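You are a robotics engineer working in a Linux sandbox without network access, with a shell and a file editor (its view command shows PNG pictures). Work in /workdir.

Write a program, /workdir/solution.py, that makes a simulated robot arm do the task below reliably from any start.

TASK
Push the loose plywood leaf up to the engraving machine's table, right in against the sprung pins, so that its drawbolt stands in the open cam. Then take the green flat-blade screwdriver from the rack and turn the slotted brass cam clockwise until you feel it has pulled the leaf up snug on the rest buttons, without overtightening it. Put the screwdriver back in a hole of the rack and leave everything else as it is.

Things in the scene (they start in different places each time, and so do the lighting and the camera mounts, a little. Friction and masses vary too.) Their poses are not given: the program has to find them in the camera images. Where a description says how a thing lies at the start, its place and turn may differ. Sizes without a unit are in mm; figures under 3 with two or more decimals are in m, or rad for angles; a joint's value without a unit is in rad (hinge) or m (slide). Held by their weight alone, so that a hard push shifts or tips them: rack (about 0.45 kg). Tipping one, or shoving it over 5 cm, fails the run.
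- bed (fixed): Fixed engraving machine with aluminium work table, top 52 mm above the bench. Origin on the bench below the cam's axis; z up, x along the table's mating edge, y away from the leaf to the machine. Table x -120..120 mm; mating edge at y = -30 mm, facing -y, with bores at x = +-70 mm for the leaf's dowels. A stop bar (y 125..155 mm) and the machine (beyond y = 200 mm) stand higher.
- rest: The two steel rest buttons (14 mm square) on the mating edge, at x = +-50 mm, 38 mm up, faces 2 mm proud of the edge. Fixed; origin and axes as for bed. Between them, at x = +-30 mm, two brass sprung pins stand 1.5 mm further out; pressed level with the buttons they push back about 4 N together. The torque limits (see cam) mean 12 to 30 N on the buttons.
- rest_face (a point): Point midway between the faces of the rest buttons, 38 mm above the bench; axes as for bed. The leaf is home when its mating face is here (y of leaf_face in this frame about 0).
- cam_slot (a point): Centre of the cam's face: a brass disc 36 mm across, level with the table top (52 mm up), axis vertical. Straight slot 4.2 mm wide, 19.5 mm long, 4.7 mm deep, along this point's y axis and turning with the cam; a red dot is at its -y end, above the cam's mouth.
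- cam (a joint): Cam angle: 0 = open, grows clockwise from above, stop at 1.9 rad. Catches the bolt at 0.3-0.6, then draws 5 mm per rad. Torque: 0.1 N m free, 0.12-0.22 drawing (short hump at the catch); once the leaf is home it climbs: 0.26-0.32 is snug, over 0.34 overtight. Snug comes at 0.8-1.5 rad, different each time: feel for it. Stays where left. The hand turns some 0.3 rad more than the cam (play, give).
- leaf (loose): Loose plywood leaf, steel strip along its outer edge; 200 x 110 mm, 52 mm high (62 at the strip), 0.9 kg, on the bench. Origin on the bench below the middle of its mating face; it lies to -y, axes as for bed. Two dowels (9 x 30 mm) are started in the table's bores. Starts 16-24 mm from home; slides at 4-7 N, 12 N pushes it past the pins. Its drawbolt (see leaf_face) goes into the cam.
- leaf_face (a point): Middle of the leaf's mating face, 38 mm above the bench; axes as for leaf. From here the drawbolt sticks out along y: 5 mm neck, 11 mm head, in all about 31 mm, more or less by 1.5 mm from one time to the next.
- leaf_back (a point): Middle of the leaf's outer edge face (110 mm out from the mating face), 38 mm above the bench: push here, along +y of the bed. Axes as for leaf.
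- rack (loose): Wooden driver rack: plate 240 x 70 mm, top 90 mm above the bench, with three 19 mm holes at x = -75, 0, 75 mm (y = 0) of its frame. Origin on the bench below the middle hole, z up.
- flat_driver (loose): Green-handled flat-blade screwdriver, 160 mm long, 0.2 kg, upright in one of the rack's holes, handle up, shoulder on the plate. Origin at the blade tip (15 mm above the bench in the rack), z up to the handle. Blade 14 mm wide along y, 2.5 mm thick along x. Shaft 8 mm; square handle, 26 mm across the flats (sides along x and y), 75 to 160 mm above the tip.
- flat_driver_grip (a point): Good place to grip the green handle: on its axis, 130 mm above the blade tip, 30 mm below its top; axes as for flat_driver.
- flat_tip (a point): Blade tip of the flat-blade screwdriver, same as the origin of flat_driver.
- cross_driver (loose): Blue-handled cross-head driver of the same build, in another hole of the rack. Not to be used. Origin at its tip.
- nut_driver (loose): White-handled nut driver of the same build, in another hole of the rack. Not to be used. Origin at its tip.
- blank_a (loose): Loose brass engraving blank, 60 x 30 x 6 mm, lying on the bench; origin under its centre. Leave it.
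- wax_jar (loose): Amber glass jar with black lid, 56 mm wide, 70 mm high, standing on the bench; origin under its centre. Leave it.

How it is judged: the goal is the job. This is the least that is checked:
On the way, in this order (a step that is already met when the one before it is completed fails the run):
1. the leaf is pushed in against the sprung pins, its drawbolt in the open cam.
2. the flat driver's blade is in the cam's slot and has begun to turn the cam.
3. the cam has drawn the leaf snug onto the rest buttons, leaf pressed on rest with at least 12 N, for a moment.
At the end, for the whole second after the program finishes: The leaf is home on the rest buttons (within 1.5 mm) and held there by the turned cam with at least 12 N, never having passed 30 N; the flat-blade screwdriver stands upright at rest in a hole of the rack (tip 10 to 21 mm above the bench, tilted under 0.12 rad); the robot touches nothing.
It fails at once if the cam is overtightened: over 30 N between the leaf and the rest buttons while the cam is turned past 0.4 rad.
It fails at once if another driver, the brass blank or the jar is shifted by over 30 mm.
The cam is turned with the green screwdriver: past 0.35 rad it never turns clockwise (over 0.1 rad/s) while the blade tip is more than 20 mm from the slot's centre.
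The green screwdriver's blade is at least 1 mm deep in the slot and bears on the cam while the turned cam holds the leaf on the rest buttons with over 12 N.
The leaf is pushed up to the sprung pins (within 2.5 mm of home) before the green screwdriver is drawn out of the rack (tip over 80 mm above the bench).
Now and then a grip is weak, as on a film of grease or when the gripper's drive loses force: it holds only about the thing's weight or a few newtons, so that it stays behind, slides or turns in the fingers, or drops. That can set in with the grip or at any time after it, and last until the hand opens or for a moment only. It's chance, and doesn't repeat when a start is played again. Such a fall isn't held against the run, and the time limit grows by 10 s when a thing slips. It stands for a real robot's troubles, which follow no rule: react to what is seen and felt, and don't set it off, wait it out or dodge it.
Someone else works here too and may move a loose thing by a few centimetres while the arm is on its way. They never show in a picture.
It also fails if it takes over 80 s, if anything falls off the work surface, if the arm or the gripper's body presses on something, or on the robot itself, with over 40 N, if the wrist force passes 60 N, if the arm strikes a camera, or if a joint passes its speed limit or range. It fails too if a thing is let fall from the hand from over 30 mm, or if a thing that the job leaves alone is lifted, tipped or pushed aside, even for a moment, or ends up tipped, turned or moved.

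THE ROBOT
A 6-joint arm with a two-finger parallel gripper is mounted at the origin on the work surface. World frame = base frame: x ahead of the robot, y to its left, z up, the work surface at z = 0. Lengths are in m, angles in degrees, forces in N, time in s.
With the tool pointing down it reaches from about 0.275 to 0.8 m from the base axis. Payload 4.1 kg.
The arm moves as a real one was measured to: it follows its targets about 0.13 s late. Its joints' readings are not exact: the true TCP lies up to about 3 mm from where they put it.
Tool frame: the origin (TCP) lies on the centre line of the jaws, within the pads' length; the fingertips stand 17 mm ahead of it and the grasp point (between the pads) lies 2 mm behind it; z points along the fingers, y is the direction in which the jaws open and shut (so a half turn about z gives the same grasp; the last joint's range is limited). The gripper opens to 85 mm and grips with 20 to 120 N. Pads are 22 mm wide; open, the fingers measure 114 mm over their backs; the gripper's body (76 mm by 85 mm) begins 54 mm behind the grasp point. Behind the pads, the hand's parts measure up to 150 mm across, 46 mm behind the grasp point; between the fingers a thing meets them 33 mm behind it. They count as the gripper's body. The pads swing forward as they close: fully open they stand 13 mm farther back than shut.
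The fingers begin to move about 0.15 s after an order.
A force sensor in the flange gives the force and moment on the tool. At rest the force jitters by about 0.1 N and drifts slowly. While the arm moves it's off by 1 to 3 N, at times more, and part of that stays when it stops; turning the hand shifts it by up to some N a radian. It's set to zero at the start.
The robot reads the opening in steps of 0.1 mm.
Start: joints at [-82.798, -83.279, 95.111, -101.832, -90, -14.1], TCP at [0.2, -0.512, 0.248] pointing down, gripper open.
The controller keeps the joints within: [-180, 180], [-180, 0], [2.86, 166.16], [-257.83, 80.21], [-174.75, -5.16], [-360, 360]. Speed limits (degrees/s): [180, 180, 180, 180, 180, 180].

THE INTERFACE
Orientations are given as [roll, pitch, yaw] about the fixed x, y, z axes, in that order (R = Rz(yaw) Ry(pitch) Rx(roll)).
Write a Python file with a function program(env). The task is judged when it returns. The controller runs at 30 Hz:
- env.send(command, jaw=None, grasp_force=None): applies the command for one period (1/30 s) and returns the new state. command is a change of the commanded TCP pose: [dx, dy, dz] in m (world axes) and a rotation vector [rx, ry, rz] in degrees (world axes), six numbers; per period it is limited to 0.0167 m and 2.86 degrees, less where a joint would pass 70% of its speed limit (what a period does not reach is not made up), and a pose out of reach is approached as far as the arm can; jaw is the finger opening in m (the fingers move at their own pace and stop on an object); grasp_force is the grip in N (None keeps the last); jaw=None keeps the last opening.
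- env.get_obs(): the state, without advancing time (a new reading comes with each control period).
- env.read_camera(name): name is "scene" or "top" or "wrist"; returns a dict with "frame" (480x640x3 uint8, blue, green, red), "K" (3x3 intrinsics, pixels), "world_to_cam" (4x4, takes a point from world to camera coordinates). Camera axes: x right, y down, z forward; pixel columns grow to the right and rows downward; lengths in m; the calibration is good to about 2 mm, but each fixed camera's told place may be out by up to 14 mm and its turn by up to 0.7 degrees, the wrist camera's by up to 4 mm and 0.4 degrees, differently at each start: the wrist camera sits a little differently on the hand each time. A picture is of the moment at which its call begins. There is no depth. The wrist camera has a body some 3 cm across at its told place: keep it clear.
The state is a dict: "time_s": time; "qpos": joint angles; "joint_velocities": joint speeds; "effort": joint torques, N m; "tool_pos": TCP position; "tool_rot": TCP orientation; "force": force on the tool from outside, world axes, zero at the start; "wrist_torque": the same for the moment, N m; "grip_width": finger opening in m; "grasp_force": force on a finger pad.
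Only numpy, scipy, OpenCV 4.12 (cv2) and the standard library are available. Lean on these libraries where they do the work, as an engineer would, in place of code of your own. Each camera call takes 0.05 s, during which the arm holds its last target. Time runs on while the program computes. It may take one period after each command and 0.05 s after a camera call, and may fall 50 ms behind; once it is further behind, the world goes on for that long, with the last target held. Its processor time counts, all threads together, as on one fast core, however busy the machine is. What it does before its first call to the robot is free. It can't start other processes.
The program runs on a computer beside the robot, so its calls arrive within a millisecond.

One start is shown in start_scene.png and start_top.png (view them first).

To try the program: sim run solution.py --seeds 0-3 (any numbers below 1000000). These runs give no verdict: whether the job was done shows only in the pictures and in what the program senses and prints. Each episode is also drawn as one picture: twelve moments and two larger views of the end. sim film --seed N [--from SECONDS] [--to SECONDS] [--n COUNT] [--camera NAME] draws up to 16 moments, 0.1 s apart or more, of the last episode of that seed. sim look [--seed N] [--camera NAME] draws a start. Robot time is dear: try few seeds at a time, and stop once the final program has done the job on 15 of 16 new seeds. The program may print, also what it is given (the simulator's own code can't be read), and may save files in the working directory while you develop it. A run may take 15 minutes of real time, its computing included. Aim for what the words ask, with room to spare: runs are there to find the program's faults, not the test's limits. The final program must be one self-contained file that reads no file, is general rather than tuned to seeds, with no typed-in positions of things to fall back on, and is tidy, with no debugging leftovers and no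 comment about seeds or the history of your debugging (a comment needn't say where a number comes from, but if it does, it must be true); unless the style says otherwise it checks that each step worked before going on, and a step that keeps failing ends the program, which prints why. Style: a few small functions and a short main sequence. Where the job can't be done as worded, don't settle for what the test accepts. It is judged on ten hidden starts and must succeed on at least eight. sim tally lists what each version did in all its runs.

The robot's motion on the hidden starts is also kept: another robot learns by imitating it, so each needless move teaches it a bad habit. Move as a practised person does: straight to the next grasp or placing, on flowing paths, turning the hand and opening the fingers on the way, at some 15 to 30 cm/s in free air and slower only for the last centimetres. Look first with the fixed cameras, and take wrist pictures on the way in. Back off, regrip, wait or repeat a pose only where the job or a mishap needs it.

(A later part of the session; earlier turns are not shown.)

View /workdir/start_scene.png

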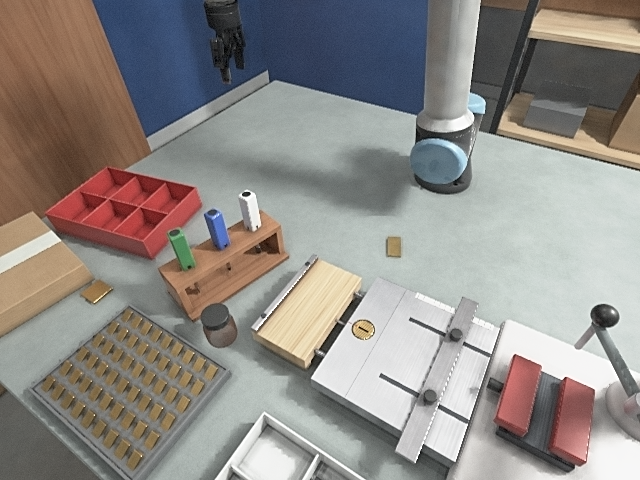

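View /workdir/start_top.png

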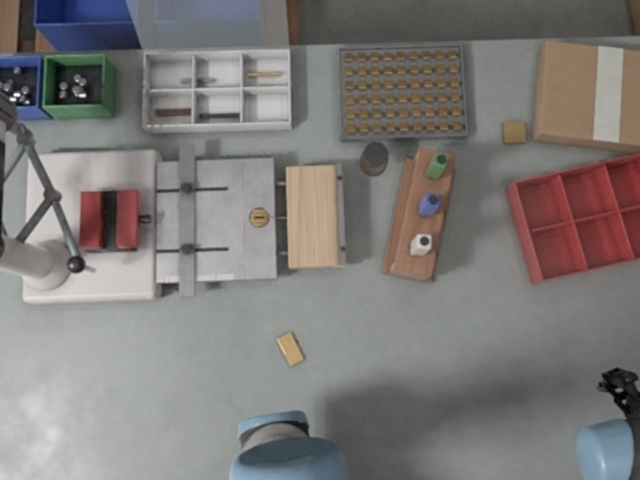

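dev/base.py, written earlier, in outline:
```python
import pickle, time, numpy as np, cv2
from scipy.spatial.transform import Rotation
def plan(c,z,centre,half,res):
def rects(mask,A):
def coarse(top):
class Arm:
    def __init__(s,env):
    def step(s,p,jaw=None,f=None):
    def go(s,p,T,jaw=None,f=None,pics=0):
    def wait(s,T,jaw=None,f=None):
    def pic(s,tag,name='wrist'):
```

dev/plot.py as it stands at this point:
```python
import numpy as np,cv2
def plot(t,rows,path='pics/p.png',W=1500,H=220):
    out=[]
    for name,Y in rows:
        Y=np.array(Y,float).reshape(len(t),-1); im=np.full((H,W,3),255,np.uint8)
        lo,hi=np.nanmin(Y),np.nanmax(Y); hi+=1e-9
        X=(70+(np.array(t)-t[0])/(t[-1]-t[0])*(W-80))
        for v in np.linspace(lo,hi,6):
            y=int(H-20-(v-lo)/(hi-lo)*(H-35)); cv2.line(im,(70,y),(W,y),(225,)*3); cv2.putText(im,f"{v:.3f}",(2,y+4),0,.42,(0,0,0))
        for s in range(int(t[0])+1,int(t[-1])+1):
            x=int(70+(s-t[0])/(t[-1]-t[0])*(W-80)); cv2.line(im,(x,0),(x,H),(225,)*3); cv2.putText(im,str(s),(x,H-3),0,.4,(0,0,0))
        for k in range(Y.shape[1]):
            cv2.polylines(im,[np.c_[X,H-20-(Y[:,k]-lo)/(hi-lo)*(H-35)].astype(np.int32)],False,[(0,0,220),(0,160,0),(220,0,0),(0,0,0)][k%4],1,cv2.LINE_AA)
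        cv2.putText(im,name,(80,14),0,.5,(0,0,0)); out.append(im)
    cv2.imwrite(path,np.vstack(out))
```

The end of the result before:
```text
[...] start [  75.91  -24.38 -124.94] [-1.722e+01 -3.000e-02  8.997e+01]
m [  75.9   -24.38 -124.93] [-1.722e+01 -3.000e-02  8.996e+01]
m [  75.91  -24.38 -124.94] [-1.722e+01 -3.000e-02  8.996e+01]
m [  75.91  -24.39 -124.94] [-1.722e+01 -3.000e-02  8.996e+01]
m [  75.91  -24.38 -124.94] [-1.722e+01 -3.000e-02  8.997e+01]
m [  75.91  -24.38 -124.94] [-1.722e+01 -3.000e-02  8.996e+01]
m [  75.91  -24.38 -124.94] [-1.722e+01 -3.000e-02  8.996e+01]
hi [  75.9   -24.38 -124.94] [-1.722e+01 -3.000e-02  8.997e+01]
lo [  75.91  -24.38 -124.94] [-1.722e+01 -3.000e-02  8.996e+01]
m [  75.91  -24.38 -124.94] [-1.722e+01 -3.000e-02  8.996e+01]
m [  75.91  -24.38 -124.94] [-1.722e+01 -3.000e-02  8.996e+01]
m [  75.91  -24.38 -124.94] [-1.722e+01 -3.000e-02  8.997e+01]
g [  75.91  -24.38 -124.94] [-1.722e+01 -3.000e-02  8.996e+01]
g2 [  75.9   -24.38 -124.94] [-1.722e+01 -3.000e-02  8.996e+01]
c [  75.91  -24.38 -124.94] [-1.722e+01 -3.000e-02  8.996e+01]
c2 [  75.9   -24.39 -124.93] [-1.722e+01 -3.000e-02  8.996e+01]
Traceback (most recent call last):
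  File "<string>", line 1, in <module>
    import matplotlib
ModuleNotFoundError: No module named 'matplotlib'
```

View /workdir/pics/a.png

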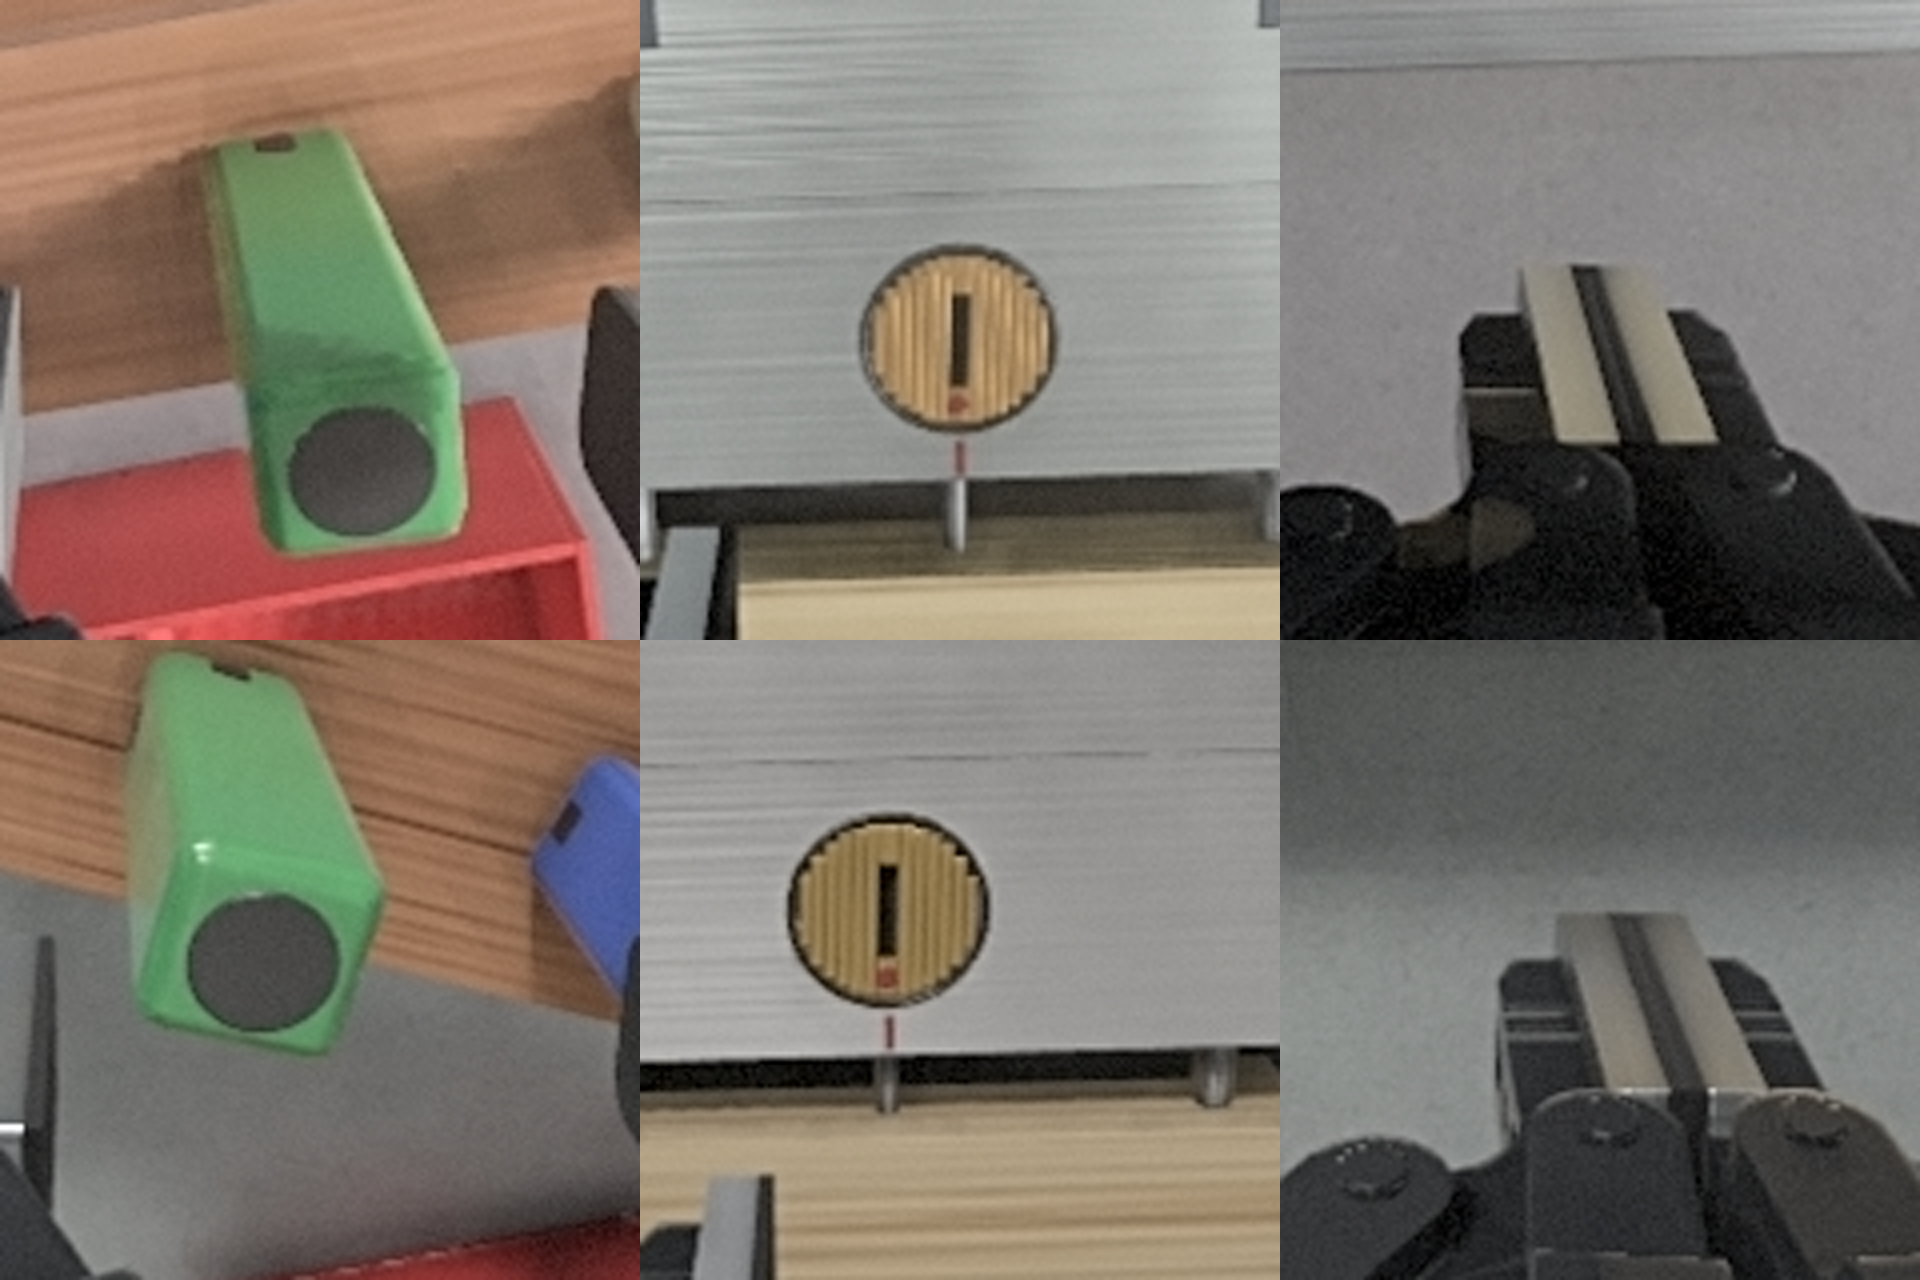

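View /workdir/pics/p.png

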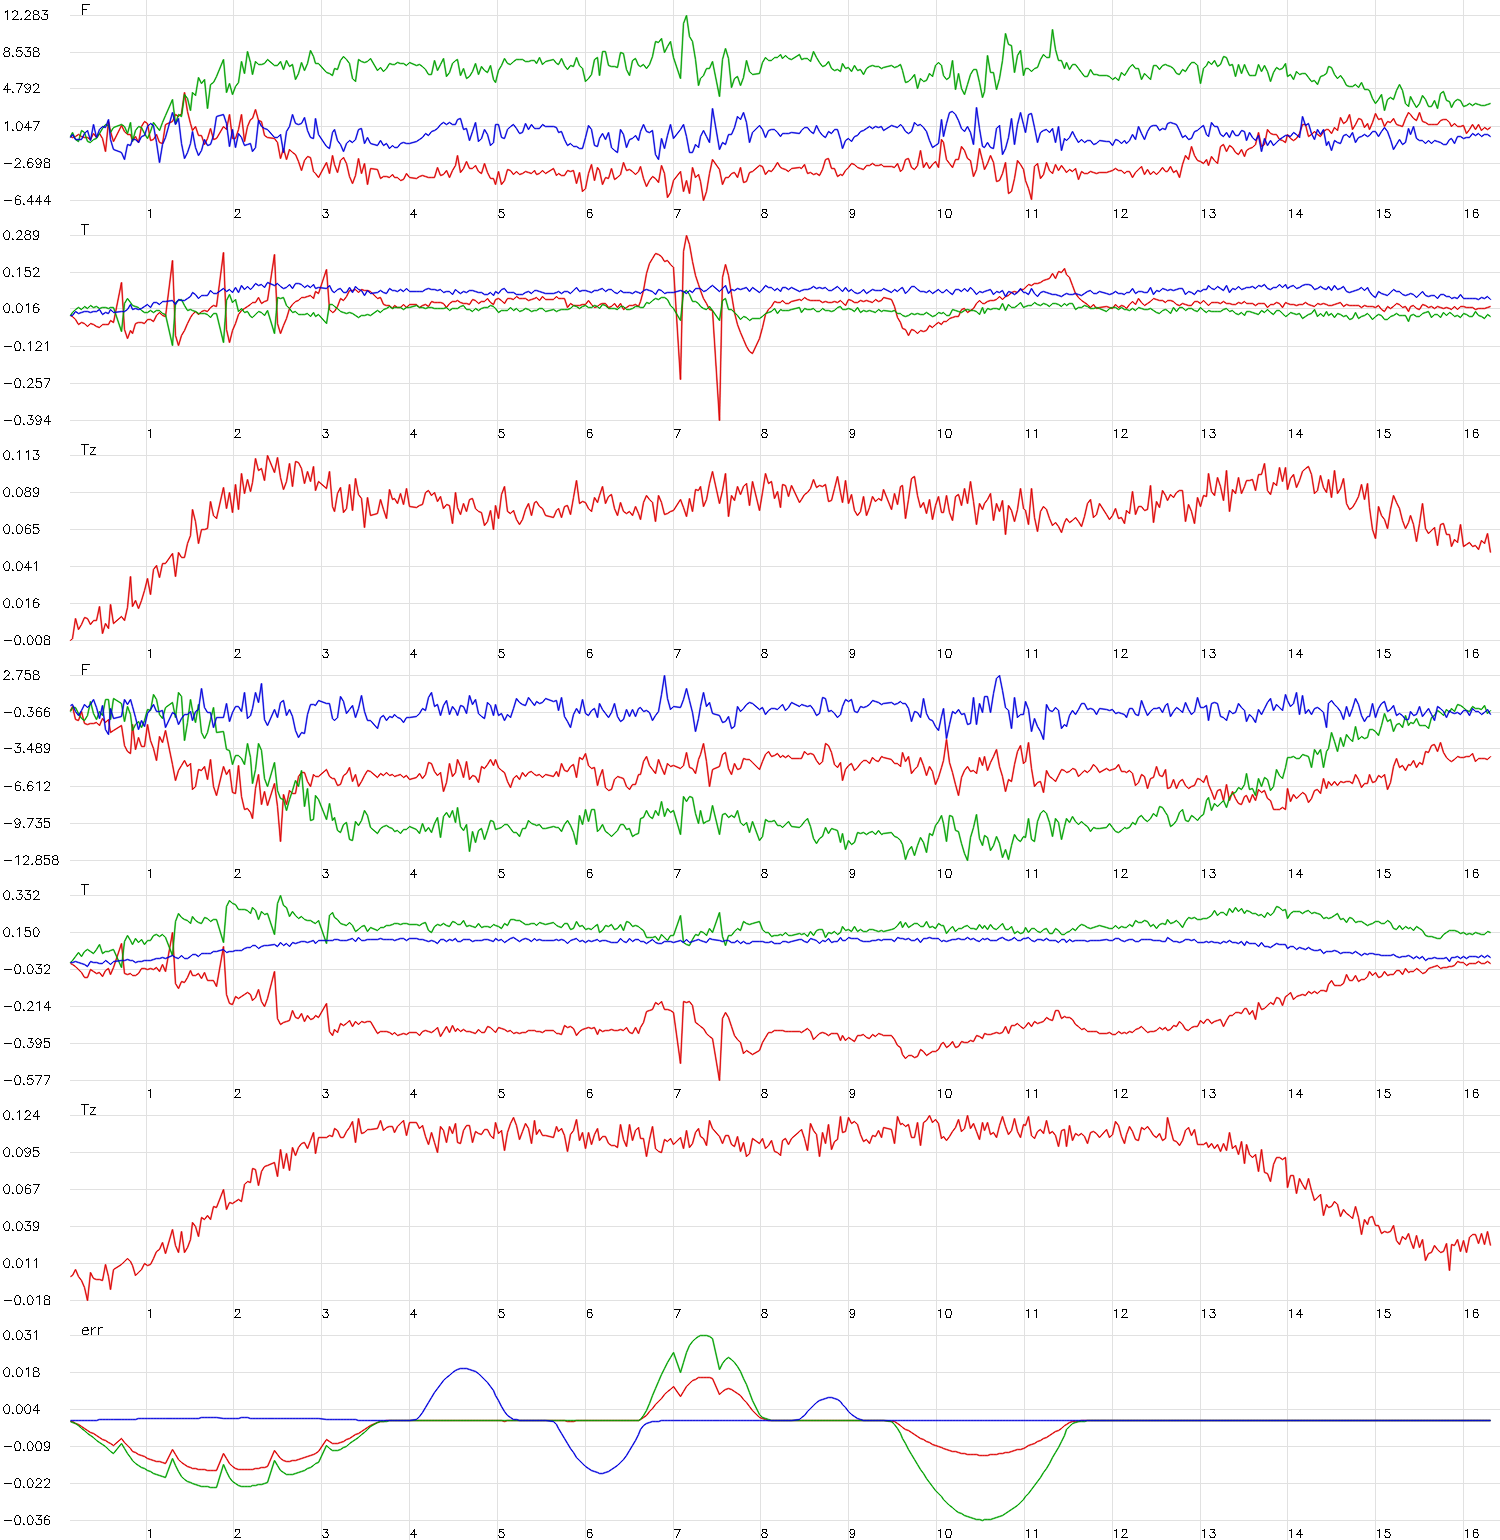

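```bash
cd /workdir; python3 - <<'E'
import sys,glob;sys.path.insert(0,'dev')
from base import *; from plot import plot
np.set_printoptions(precision=4,suppress=True,linewidth=150)
rows=[]
for f in sorted(glob.glob('data/s1*')):
    log,pics=pickle.load(open(f,'rb'))
    g=lambda k:np.array([l[k] for l in log])
    t=g('time_s'); W=np.c_[g('force'),g('wrist_torque')]
    for nm,a in (('yaw',np.radians(g('tool_rot')[:,2])),('q6',np.radians(g('qpos')[:,5]))):
      for od in (1,2):
        B=np.c_[np.ones(len(a)),*[fn(k*a) for k in range(1,od+1) for fn in (np.cos,np.sin)]]
        c=np.linalg.lstsq(B,W,rcond=None)[0]; print(nm,od,(W-B@c).std(0),c[:,5])
        if nm=='yaw':
            m=t<11.8; c=np.linalg.lstsq(B[m],W[m],rcond=None)[0]; rows.append((f'Tz {od}',np.c_[W[:,5],B@c[:,5]]))
plot(t,rows,H=300)
E
```

View /workdir/pics/p.png

```text
yaw 1 [0.8042 0.9949 0.9068 0.0573 0.0178 0.0074] [0.0336 0.0391 0.0517]
yaw 2 [0.7953 0.9795 0.8959 0.056  0.0177 0.0074] [ 0.034   0.0392  0.0501 -0.0013  0.0017]
q6 1 [1.1582 1.5375 0.9051 0.0592 0.0184 0.0191] [ 0.071  -0.0111 -0.009 ]
q6 2 [1.0834 1.4726 0.9008 0.0557 0.018  0.0185] [ 0.128  -0.0507  0.0697 -0.0252 -0.0276]
yaw 1 [0.7643 0.8634 0.7406 0.0431 0.0261 0.0065] [0.0519 0.0019 0.058 ]
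yaw 2 [0.7579 0.8599 0.7347 0.0419 0.0256 0.0065] [ 0.0406  0.0192  0.0602 -0.0075 -0.0019]
q6 1 [1.4012 1.7399 0.7411 0.0589 0.0456 0.0181] [ 0.0635 -0.0309 -0.0394]
q6 2 [1.3771 1.6711 0.7397 0.0589 0.0445 0.0171] [ 0.0758 -0.0326 -0.0145 -0.0172 -0.0014]
```

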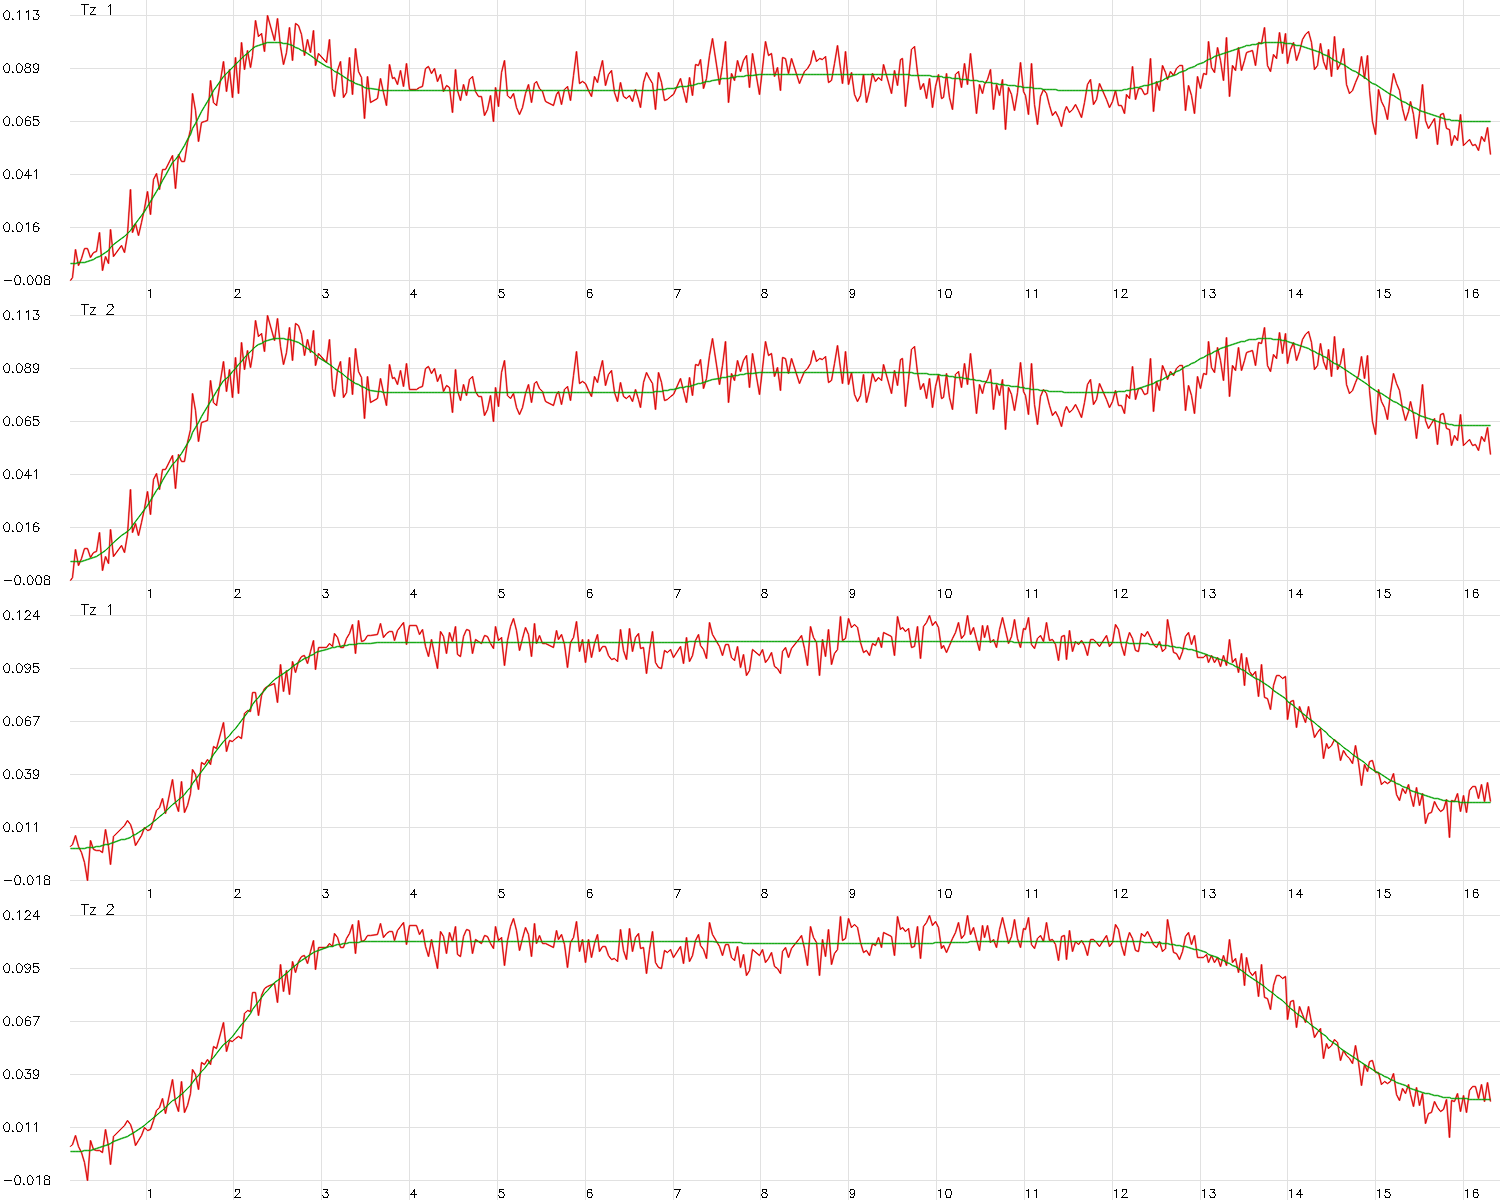

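```bash
cd /workdir; python3 - <<'E'
import sys,glob;sys.path.insert(0,'dev')
from base import *
ims=[]
for f in sorted(glob.glob('data/cap*')):
    w=pickle.load(open(f,'rb'))['wrist']['frame']
    ims.append(cv2.resize(np.hstack([w[290:400,205:285],w[290:400,460:540]]),None,fx=3,fy=3,interpolation=cv2.INTER_CUBIC))
cv2.imwrite('pics/a.png',np.vstack([np.hstack(ims[i:i+4]) for i in (0,4,8)]))
E
```

View /workdir/pics/a.png

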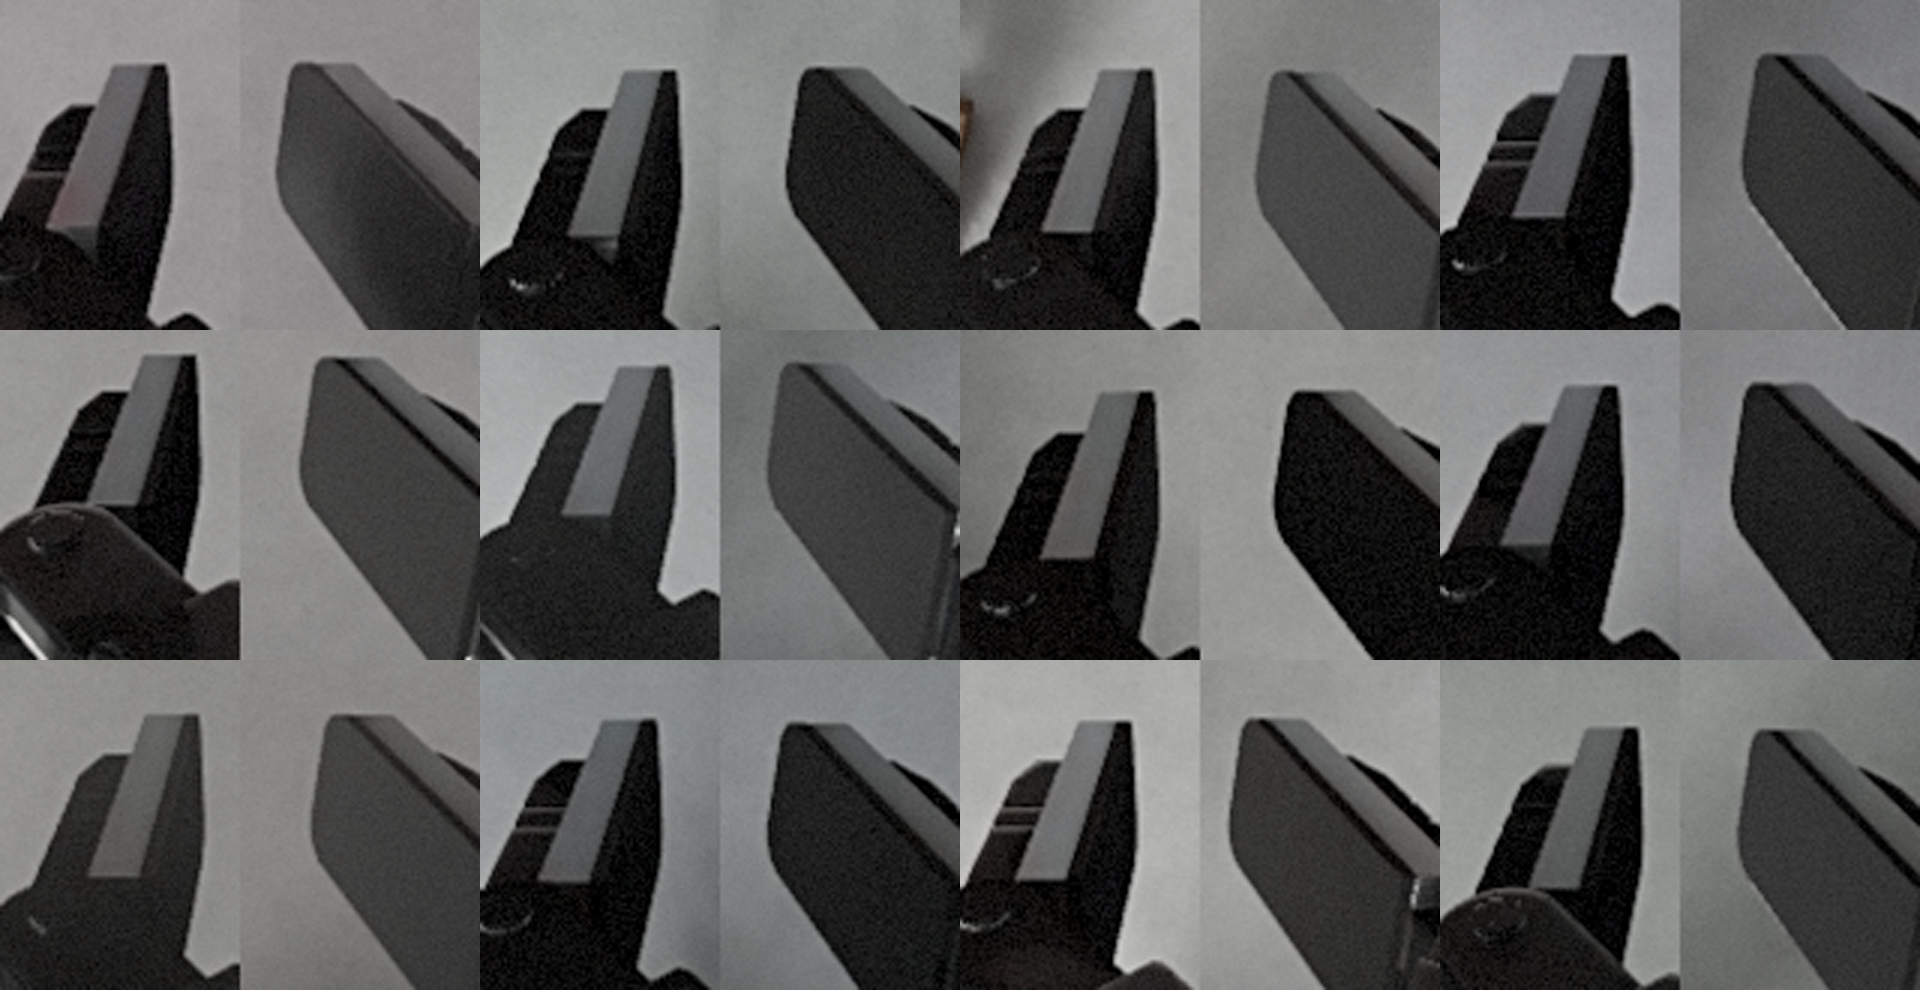

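```bash
cd /workdir; cat > dev/cal.py <<'E'
import sys,glob;sys.path.insert(0,'dev')
from base import *
from scipy.ndimage import map_coordinates
np.set_printoptions(precision=2,suppress=True,linewidth=150)
def T(o):
    M=np.eye(4);M[:3,:3]=Rotation.from_euler('xyz',o['tool_rot'],degrees=True).as_matrix();M[:3,3]=o['tool_pos'];return M
def calib(w,o):
    P=w['K']@(w['world_to_cam']@T(o))[:3]
    g=cv2.GaussianBlur(np.log(cv2.cvtColor(w['frame'],cv2.COLOR_BGR2GRAY)+20.).astype(np.float32),(0,0),.8)
    h=o['grip_width']/2; e=.0005
    I=[];O=[]
    for s in (-1,1):
        for x in np.linspace(-.007,.007,8): I.append((x,s*(h+e),.004));O.append((x,s*(h-e),.004))
        for y in np.linspace(.001,.006,8): I.append((.011-e,s*(h+y),.004));O.append((.011+e,s*(h+y),.004))
    pts=np.array([I,O]); best=np.zeros(3)
    for r,n in ((.007,15),(.001,11)):
        a=np.linspace(-r,r,n); S=best+np.stack(np.meshgrid(a,a,a),-1).reshape(-1,3)
        q=(pts[None]+S[:,None,None])@P[:,:3].T+P[:,3]
        v=map_coordinates(g,[q[...,1]/q[...,2],q[...,0]/q[...,2]],order=1)
        sc=np.sqrt(np.clip(v[:,1]-v[:,0],0,None)).mean(1); best=S[sc.argmax()]
    return best,sc.max()
if __name__=='__main__':
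  for f in sorted(glob.glob('data/cap*')):
    d=pickle.load(open(f,'rb')); t=time.time(); b,s=calib(d['wrist'],d['obs']); print(b*1e3,s,time.time()-t)
  for f in sorted(glob.glob('data/s1*')):
    log,pics=pickle.load(open(f,'rb')); P={p['tag']:p for p in pics}
    b,s=calib(P['start'],P['start']['obs']); print(b*1e3)
    for use in (0,1):
      for k in ('c','c2'):
        p=dict(P[k]); M=T(p['obs']); S=np.eye(4); S[:3,3]=M[:3,:3]@b*use; p['world_to_cam']=p['world_to_cam']@S
        im,A=plan(p,.052,p['obs']['tool_pos'],.04,.00025)
        m=cv2.morphologyEx(cv2.inRange(cv2.cvtColor(im,cv2.COLOR_BGR2HSV),(11,80,60),(32,255,255)),cv2.MORPH_CLOSE,np.ones((5,5)))
        print(use,k,[(r[0]*1e3,round(r[1]*1e3,1),round(r[2]*1e3,1)) for r in rects(m,A) if r[2]>.025])
E
python3 dev/cal.py
```

```text
[-3.  -3.4 -0.8] 0.81021494 0.052117347717285156
[-3.6  0.6 -1.2] 0.9372574 0.050009727478027344
[-4.4 -0.2  0. ] 0.75245535 0.04721832275390625
[-1.2 -0.6 -1.8] 0.8796339 0.044716596603393555
[1.2 0.4 1.6] 0.86961514 0.03607463836669922
[-0.6 -0.6  3. ] 0.703274 0.03395366668701172
[-1.4  0.6 -3. ] 1.0105213 0.039626121520996094
[-1.4 -1.8 -1.2] 0.9619365 0.0387880802154541
[-1.4  1.  -1.2] 0.7294862 0.03939056396484375
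[-2.4 -2.  -1.2] 0.9318612 0.03537559509277344
[-3.8 -3.2  1.6] 0.8934166 0.036312103271484375
[-4.6  0.4  0.6] 0.86938334 0.04542946815490723
[-3.  -3.4 -0.8]
0 c [(array([447.39, 199.76]), np.float64(37.4), np.float64(36.2))]
0 c2 [(array([449.74, 205.55]), np.float64(36.5), np.float64(36.3))]
1 c [(array([450.14, 203.54]), np.float64(37.3), np.float64(36.1))]
1 c2 [(array([452.22, 201.84]), np.float64(36.3), np.float64(36.1))]
[-3.6  0.6 -1.2]
0 c [(array([565.71, 118.41]), np.float64(38.0), np.float64(37.2))]
0 c2 [(array([564.53, 122.45]), np.float64(38.0), np.float64(37.6))]
1 c [(array([565.93, 122.43]), np.float64(37.8), np.float64(37.1))]
1 c2 [(array([568.23, 120.92]), np.float64(37.5), np.float64(37.5))]
```

```bash
cd /workdir; cat > dev/core.py <<'E'
import cv2
import numpy as np
from scipy.ndimage import map_coordinates
from scipy.optimize import least_squares
from scipy.spatial.transform import Rotation

cv2.setNumThreads(1)
DT = 1 / 30
TABLE_Z = 0.052
PLATE_Z = 0.090
CAP_Z = 0.175
WOOD = (11, 35, 60), (32, 255, 255)
GREEN = (38, 45, 30), (88, 255, 255)


class Failure(Exception):
    pass


def heading(yaw):
    return np.array([np.cos(np.radians(yaw)), np.sin(np.radians(yaw))])


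def nearest(angle, to, period):
    return to + (angle - to + period / 2) % period - period / 2


def attitude(pose):
    return Rotation.from_euler("xyz", [180, pose[4], pose[3]], degrees=True)


class Shot:
    def __init__(self, picture, state, offset):
        self.frame = picture["frame"]
        self.tool = np.eye(4)
        self.tool[:3, :3] = Rotation.from_euler("xyz", state["tool_rot"], degrees=True).as_matrix()
        self.tool[:3, 3] = state["tool_pos"]
        view = picture["world_to_cam"].copy()
        view[:3, 3] += view[:3, :3] @ self.tool[:3, :3] @ offset
        self.matrix = picture["K"] @ view[:3]
        self.eye = np.linalg.inv(view)[:3, 3]

    def plan(self, z, centre, half, step):
        size = int(2 * half / step)
        grid = np.array([[step, 0, centre[0] - half], [0, step, centre[1] - half], [0, 0, z], [0, 0, 1]])
        image = cv2.warpPerspective(self.frame, self.matrix @ grid, (size, size),
                                    flags=cv2.INTER_LINEAR | cv2.WARP_INVERSE_MAP)
        return image, grid[:2]


def colour(image, bounds):
    return cv2.inRange(cv2.cvtColor(image, cv2.COLOR_BGR2HSV), *bounds)


from collections import namedtuple
Blob = namedtuple("Blob", "centre length width yaw fill outline")
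def blobs(mask, grid):
    found = []
    for contour in cv2.findContours(mask, cv2.RETR_EXTERNAL, cv2.CHAIN_APPROX_NONE)[0]:
        if len(contour) < 20:
            continue
        centre, (a, b), yaw = cv2.minAreaRect(contour)
        found.append(Blob(grid @ [*centre, 1], max(a, b) * grid[0, 0], min(a, b) * grid[0, 0],
                          yaw + 90 * (a < b), cv2.contourArea(contour) / max(a * b, 1),
                          contour[:, 0] * grid[0, 0] + grid[:, 2]))
    return found


def camera_offset(shot, opening):
    shade = cv2.GaussianBlur(np.log(cv2.cvtColor(shot.frame, cv2.COLOR_BGR2GRAY) + np.float32(20)), (0, 0), 0.8)
    def outline(grow):
        inner = [(x, s * (opening / 2 - grow), 0.004) for s in (-1, 1) for x in np.linspace(-0.007, 0.006, 6)]
        front = [(0.0095 + grow, s * (opening / 2 + y), 0.004) for s in (-1, 1) for y in np.linspace(0.001, 0.006, 6)]
        return inner + front
    points = np.array([outline(-0.0005), outline(0.0005)])
    matrix = shot.matrix @ shot.tool
    best = np.zeros(3)
    for reach, count in ((0.006, 13), (0.001, 9)):
        axis = np.linspace(-reach, reach, count)
        shifts = best + np.stack(np.meshgrid(axis, axis, axis), -1).reshape(-1, 3)
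        q = (points + shifts[:, None, None]) @ matrix[:, :3].T + matrix[:, 3]
        seen = map_coordinates(shade, [q[..., 1] / q[..., 2], q[..., 0] / q[..., 2]], order=1)
        best = shifts[np.sqrt(np.clip(seen[:, 1] - seen[:, 0], 0, None)).mean(1).argmax()]
    return best


def find_bed(shot):
    image, grid = shot.plan(TABLE_Z, (0.5, 0), 0.55, 0.002)
    found = blobs(colour(image, WOOD), grid)
    pairs = [(leaf, cam) for leaf in found if abs(leaf.length - 0.205) < 0.02 and abs(leaf.width - 0.1) < 0.016
             for cam in found if abs(cam.length - 0.036) < 0.008 and abs(cam.width - 0.036) < 0.008
             and abs(np.linalg.norm(cam.centre - leaf.centre) - 0.09) < 0.03]
    if not pairs:
        return None
    leaf, cam = pairs[0]
    towards = cam.centre - leaf.centre
    return cam.centre, nearest(leaf.yaw + 90, np.degrees(np.arctan2(towards[1], towards[0])), 180)


def find_green(shot):
    image, grid = shot.plan(0.14, (0.5, 0), 0.55, 0.002)
    found = [b for b in blobs(colour(image, GREEN), grid) if 0.02 < b.length < 0.08 and 0.015 < b.width < 0.05]
    return max(found, key=lambda b: b.length * b.width).centre if found else None


def find_leaf(shot, near, yaw):
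    image, grid = shot.plan(TABLE_Z, near - 0.05 * heading(yaw), 0.17, 0.001)
    mask = cv2.morphologyEx(colour(image, WOOD), cv2.MORPH_OPEN, np.ones((7, 7), np.uint8))
    for leaf in blobs(mask, grid):
        if abs(leaf.length - 0.2) < 0.012 and abs(leaf.width - 0.1) < 0.016:
            yaw = nearest(leaf.yaw + 90, yaw, 180)
            return leaf.centre + heading(yaw) * leaf.width / 2, yaw
    return None


def find_handle(shot, near):
    image, grid = shot.plan(CAP_Z, near, 0.08, 0.0005)
    green = cv2.morphologyEx(colour(image, GREEN), cv2.MORPH_CLOSE, np.ones((3, 3), np.uint8))
    bodies = [b for b in blobs(green, grid) if 0.022 < b.width < 0.045]
    if not bodies:
        return None
    body = max(bodies, key=lambda b: b.length * b.fill)
    hull = cv2.convexHull(((body.outline - grid[:, 2]) / grid[0, 0]).round().astype(np.int32))
    inside = cv2.erode(cv2.fillConvexPoly(np.zeros_like(green), hull, 255), np.ones((3, 3), np.uint8))
    rest = cv2.morphologyEx(inside & ~green, cv2.MORPH_OPEN, cv2.getStructuringElement(cv2.MORPH_ELLIPSE, (15, 15)))
    caps = [b for b in blobs(rest, grid) if 0.015 < b.width and b.length < 0.025]
    if not caps:
        return None
    centre = caps[0].outline.mean(0)
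    away = (centre - shot.eye[:2]) / np.linalg.norm(centre - shot.eye[:2])
    rim = body.outline - centre
    rim = rim[rim @ away > -0.003]
    yaws = np.arange(0, 90, 0.5)
    reach = np.maximum(abs(rim @ heading(yaws)), abs(rim @ heading(yaws + 90)))
    return centre, yaws[np.abs(reach - np.median(reach, 0)).mean(0).argmin()]


class Arm:
    def __init__(self, env):
        self.env = env
        self.state = env.get_obs()
        self.pose = np.r_[self.state["tool_pos"], self.state["tool_rot"][2], 0]
        self.goal = self.pose.copy()
        self.strokes = []
        self.jaw = self.grip = None
        self.offset = np.zeros(3)
        self.history = []
        self.bias = np.zeros((3, 6))

    def look(self, name="wrist"):
        state = self.env.get_obs()
        return Shot(self.env.read_camera(name), state, self.offset * (name == "wrist"))

    def tick(self):
        for stroke in self.strokes:
            stroke[1] += DT
        self.strokes = [s for s in self.strokes if s[1] < s[2]]
        target = self.goal - sum(way * (1 + np.cos(np.pi * max(t, 0) / span)) / 2 for way, t, span in self.strokes)
        step = target - self.pose
        step /= max(1, np.linalg.norm(step[:3]) / 0.016, np.linalg.norm(step[3:]) / 2.8)
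        turn = (attitude(self.pose + step) * attitude(self.pose).inv()).as_rotvec(degrees=True)
        self.pose = self.pose + step
        self.state = self.env.send([*step[:3], *turn], self.jaw, self.grip)
        self.history.append([self.state["tool_rot"][2], *self.state["force"], *self.state["wrist_torque"]])

    def move(self, xy=None, z=None, yaw=None, span=None, delay=0.0):
        goal = self.goal.copy()
        for index, value in ((slice(2), xy), (2, z), (3, yaw)):
            if value is not None:
                goal[index] = value
        way = goal - self.goal
        distance = np.linalg.norm(way[:3])
        span = span or max(0.25, distance / 0.2, 2.4 * np.sqrt(distance), np.linalg.norm(way[3:]) / 53)
        self.strokes.append([way, -delay, span])
        self.goal = goal
        return delay + span

    def run(self, left=0.0):
        while max((span - t for _, t, span in self.strokes), default=0) > left:
            self.tick()

    def wait(self, seconds):
        for _ in range(round(seconds / DT)):
            self.tick()

    def learn_bias(self):
        data = np.array(self.history)
        self.bias = np.linalg.lstsq(np.c_[np.ones(len(data)), heading(data[:, 0]).T], data[:, 1:], rcond=None)[0]

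    def load(self, count=1):
        data = np.array(self.history[-count:])
        return (data[:, 1:] - np.c_[np.ones(len(data)), heading(data[:, 0]).T] @ self.bias).mean(0)

    def tare(self, count):
        self.bias[0] += self.load(count)
E
cat > dev/wrap.py <<'E'


import pickle as _pk, traceback as _tb
_program = program
class _Env:
    def __init__(s, env): s.e=env; s.log=[]; s.pics=[]; s.cmd=np.zeros(6)
    def get_obs(s): return s.e.get_obs()
    def send(s,c,jaw=None,grasp_force=None):
        o=s.e.send(c,jaw,grasp_force); s.cmd=s.cmd+c; s.log.append(dict(o,cmd=s.cmd)); return o
    def read_camera(s,n):
        o=s.e.get_obs(); c=s.e.read_camera(n); s.pics.append(dict(c,obs=o,tag=n)); return c
def program(env):
    np.set_printoptions(precision=4,suppress=True,linewidth=160)
    e=_Env(env)
    try: _program(e)
    except Exception: _tb.print_exc()
    for n in ('wrist','top','scene'): e.read_camera(n)
    key=f"{abs(e.pics[-1]['world_to_cam'][0,3])*1e5:.0f}"
    print('KEY',key)
    _pk.dump((e.log,e.pics),open(f"/workdir/data/k_{key}.pkl","wb"))
E
cat > dev/run.sh <<'E'
#!/bin/bash
# usage: run.sh seeds tag files...
s=$1; tag=$2; shift 2
cat "$@" dev/wrap.py > dev/_run.py
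sim run dev/_run.py --seeds $s | tee data/out_$tag.txt | grep -v -e KEY -e printed: -e drawn
awk '/^seed [0-9]+:/{s=$2+0} /KEY/{print s,$2}' data/out_$tag.txt | while read s k; do mv data/k_$k.pkl data/${tag}_$s.pkl; done
E
chmod +x dev/run.sh
python3 - <<'E'
import sys,glob,pickle,time;sys.path.insert(0,'dev')
from core import *
for f in sorted(glob.glob('data/s1*')):
    log,pics=pickle.load(open(f,'rb')); P={p['tag']:p for p in pics}
    S=lambda k,o=np.zeros(3):Shot(P[k],P[k]['obs'],o)
    t=time.time();off=camera_offset(S('start'),.0854);print(off,time.time()-t)
    c,y=find_bed(S('top')); g=find_green(S('top')); print(c,y,g)
    for k in('hi','lo'): t=time.time();print(find_leaf(S(k,off),c-.05*heading(y),y),time.time()-t)
    for k in('g','g2'): t=time.time();print(find_handle(S(k,off),g),time.time()-t)
E
```

```text
[-0.0015  -0.00325 -0.00075] 0.03182530403137207
[0.441 0.218] 100.30484580993652 [ 0.54065997 -0.32862001]
(array([0.45694277, 0.15148639]), np.float64(101.09372329711914)) 0.006042957305908203
(array([0.45725966, 0.15136226]), np.float64(100.95406341552734)) 0.0027692317962646484
(array([ 0.54849143, -0.34731102]), np.float64(88.5)) 0.003844022750854492
(array([ 0.54849514, -0.34707056]), np.float64(89.5)) 0.003567934036254883
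[-0.00225  0.0005  -0.001  ] 0.023792266845703125
[0.57820001 0.12059998] 78.42481231689453 [ 0.432 -0.291]
(array([0.55577025, 0.0742272 ]), np.float64(79.5625228881836)) 0.003601551055908203
(array([0.55463047, 0.06661127]), np.float64(79.4608154296875)) 0.003827333450317383
(array([ 0.42323864, -0.28967045]), np.float64(74.5)) 0.0045011043548583984
(array([ 0.42346591, -0.28952841]), np.float64(74.5)) 0.003620624542236328
```

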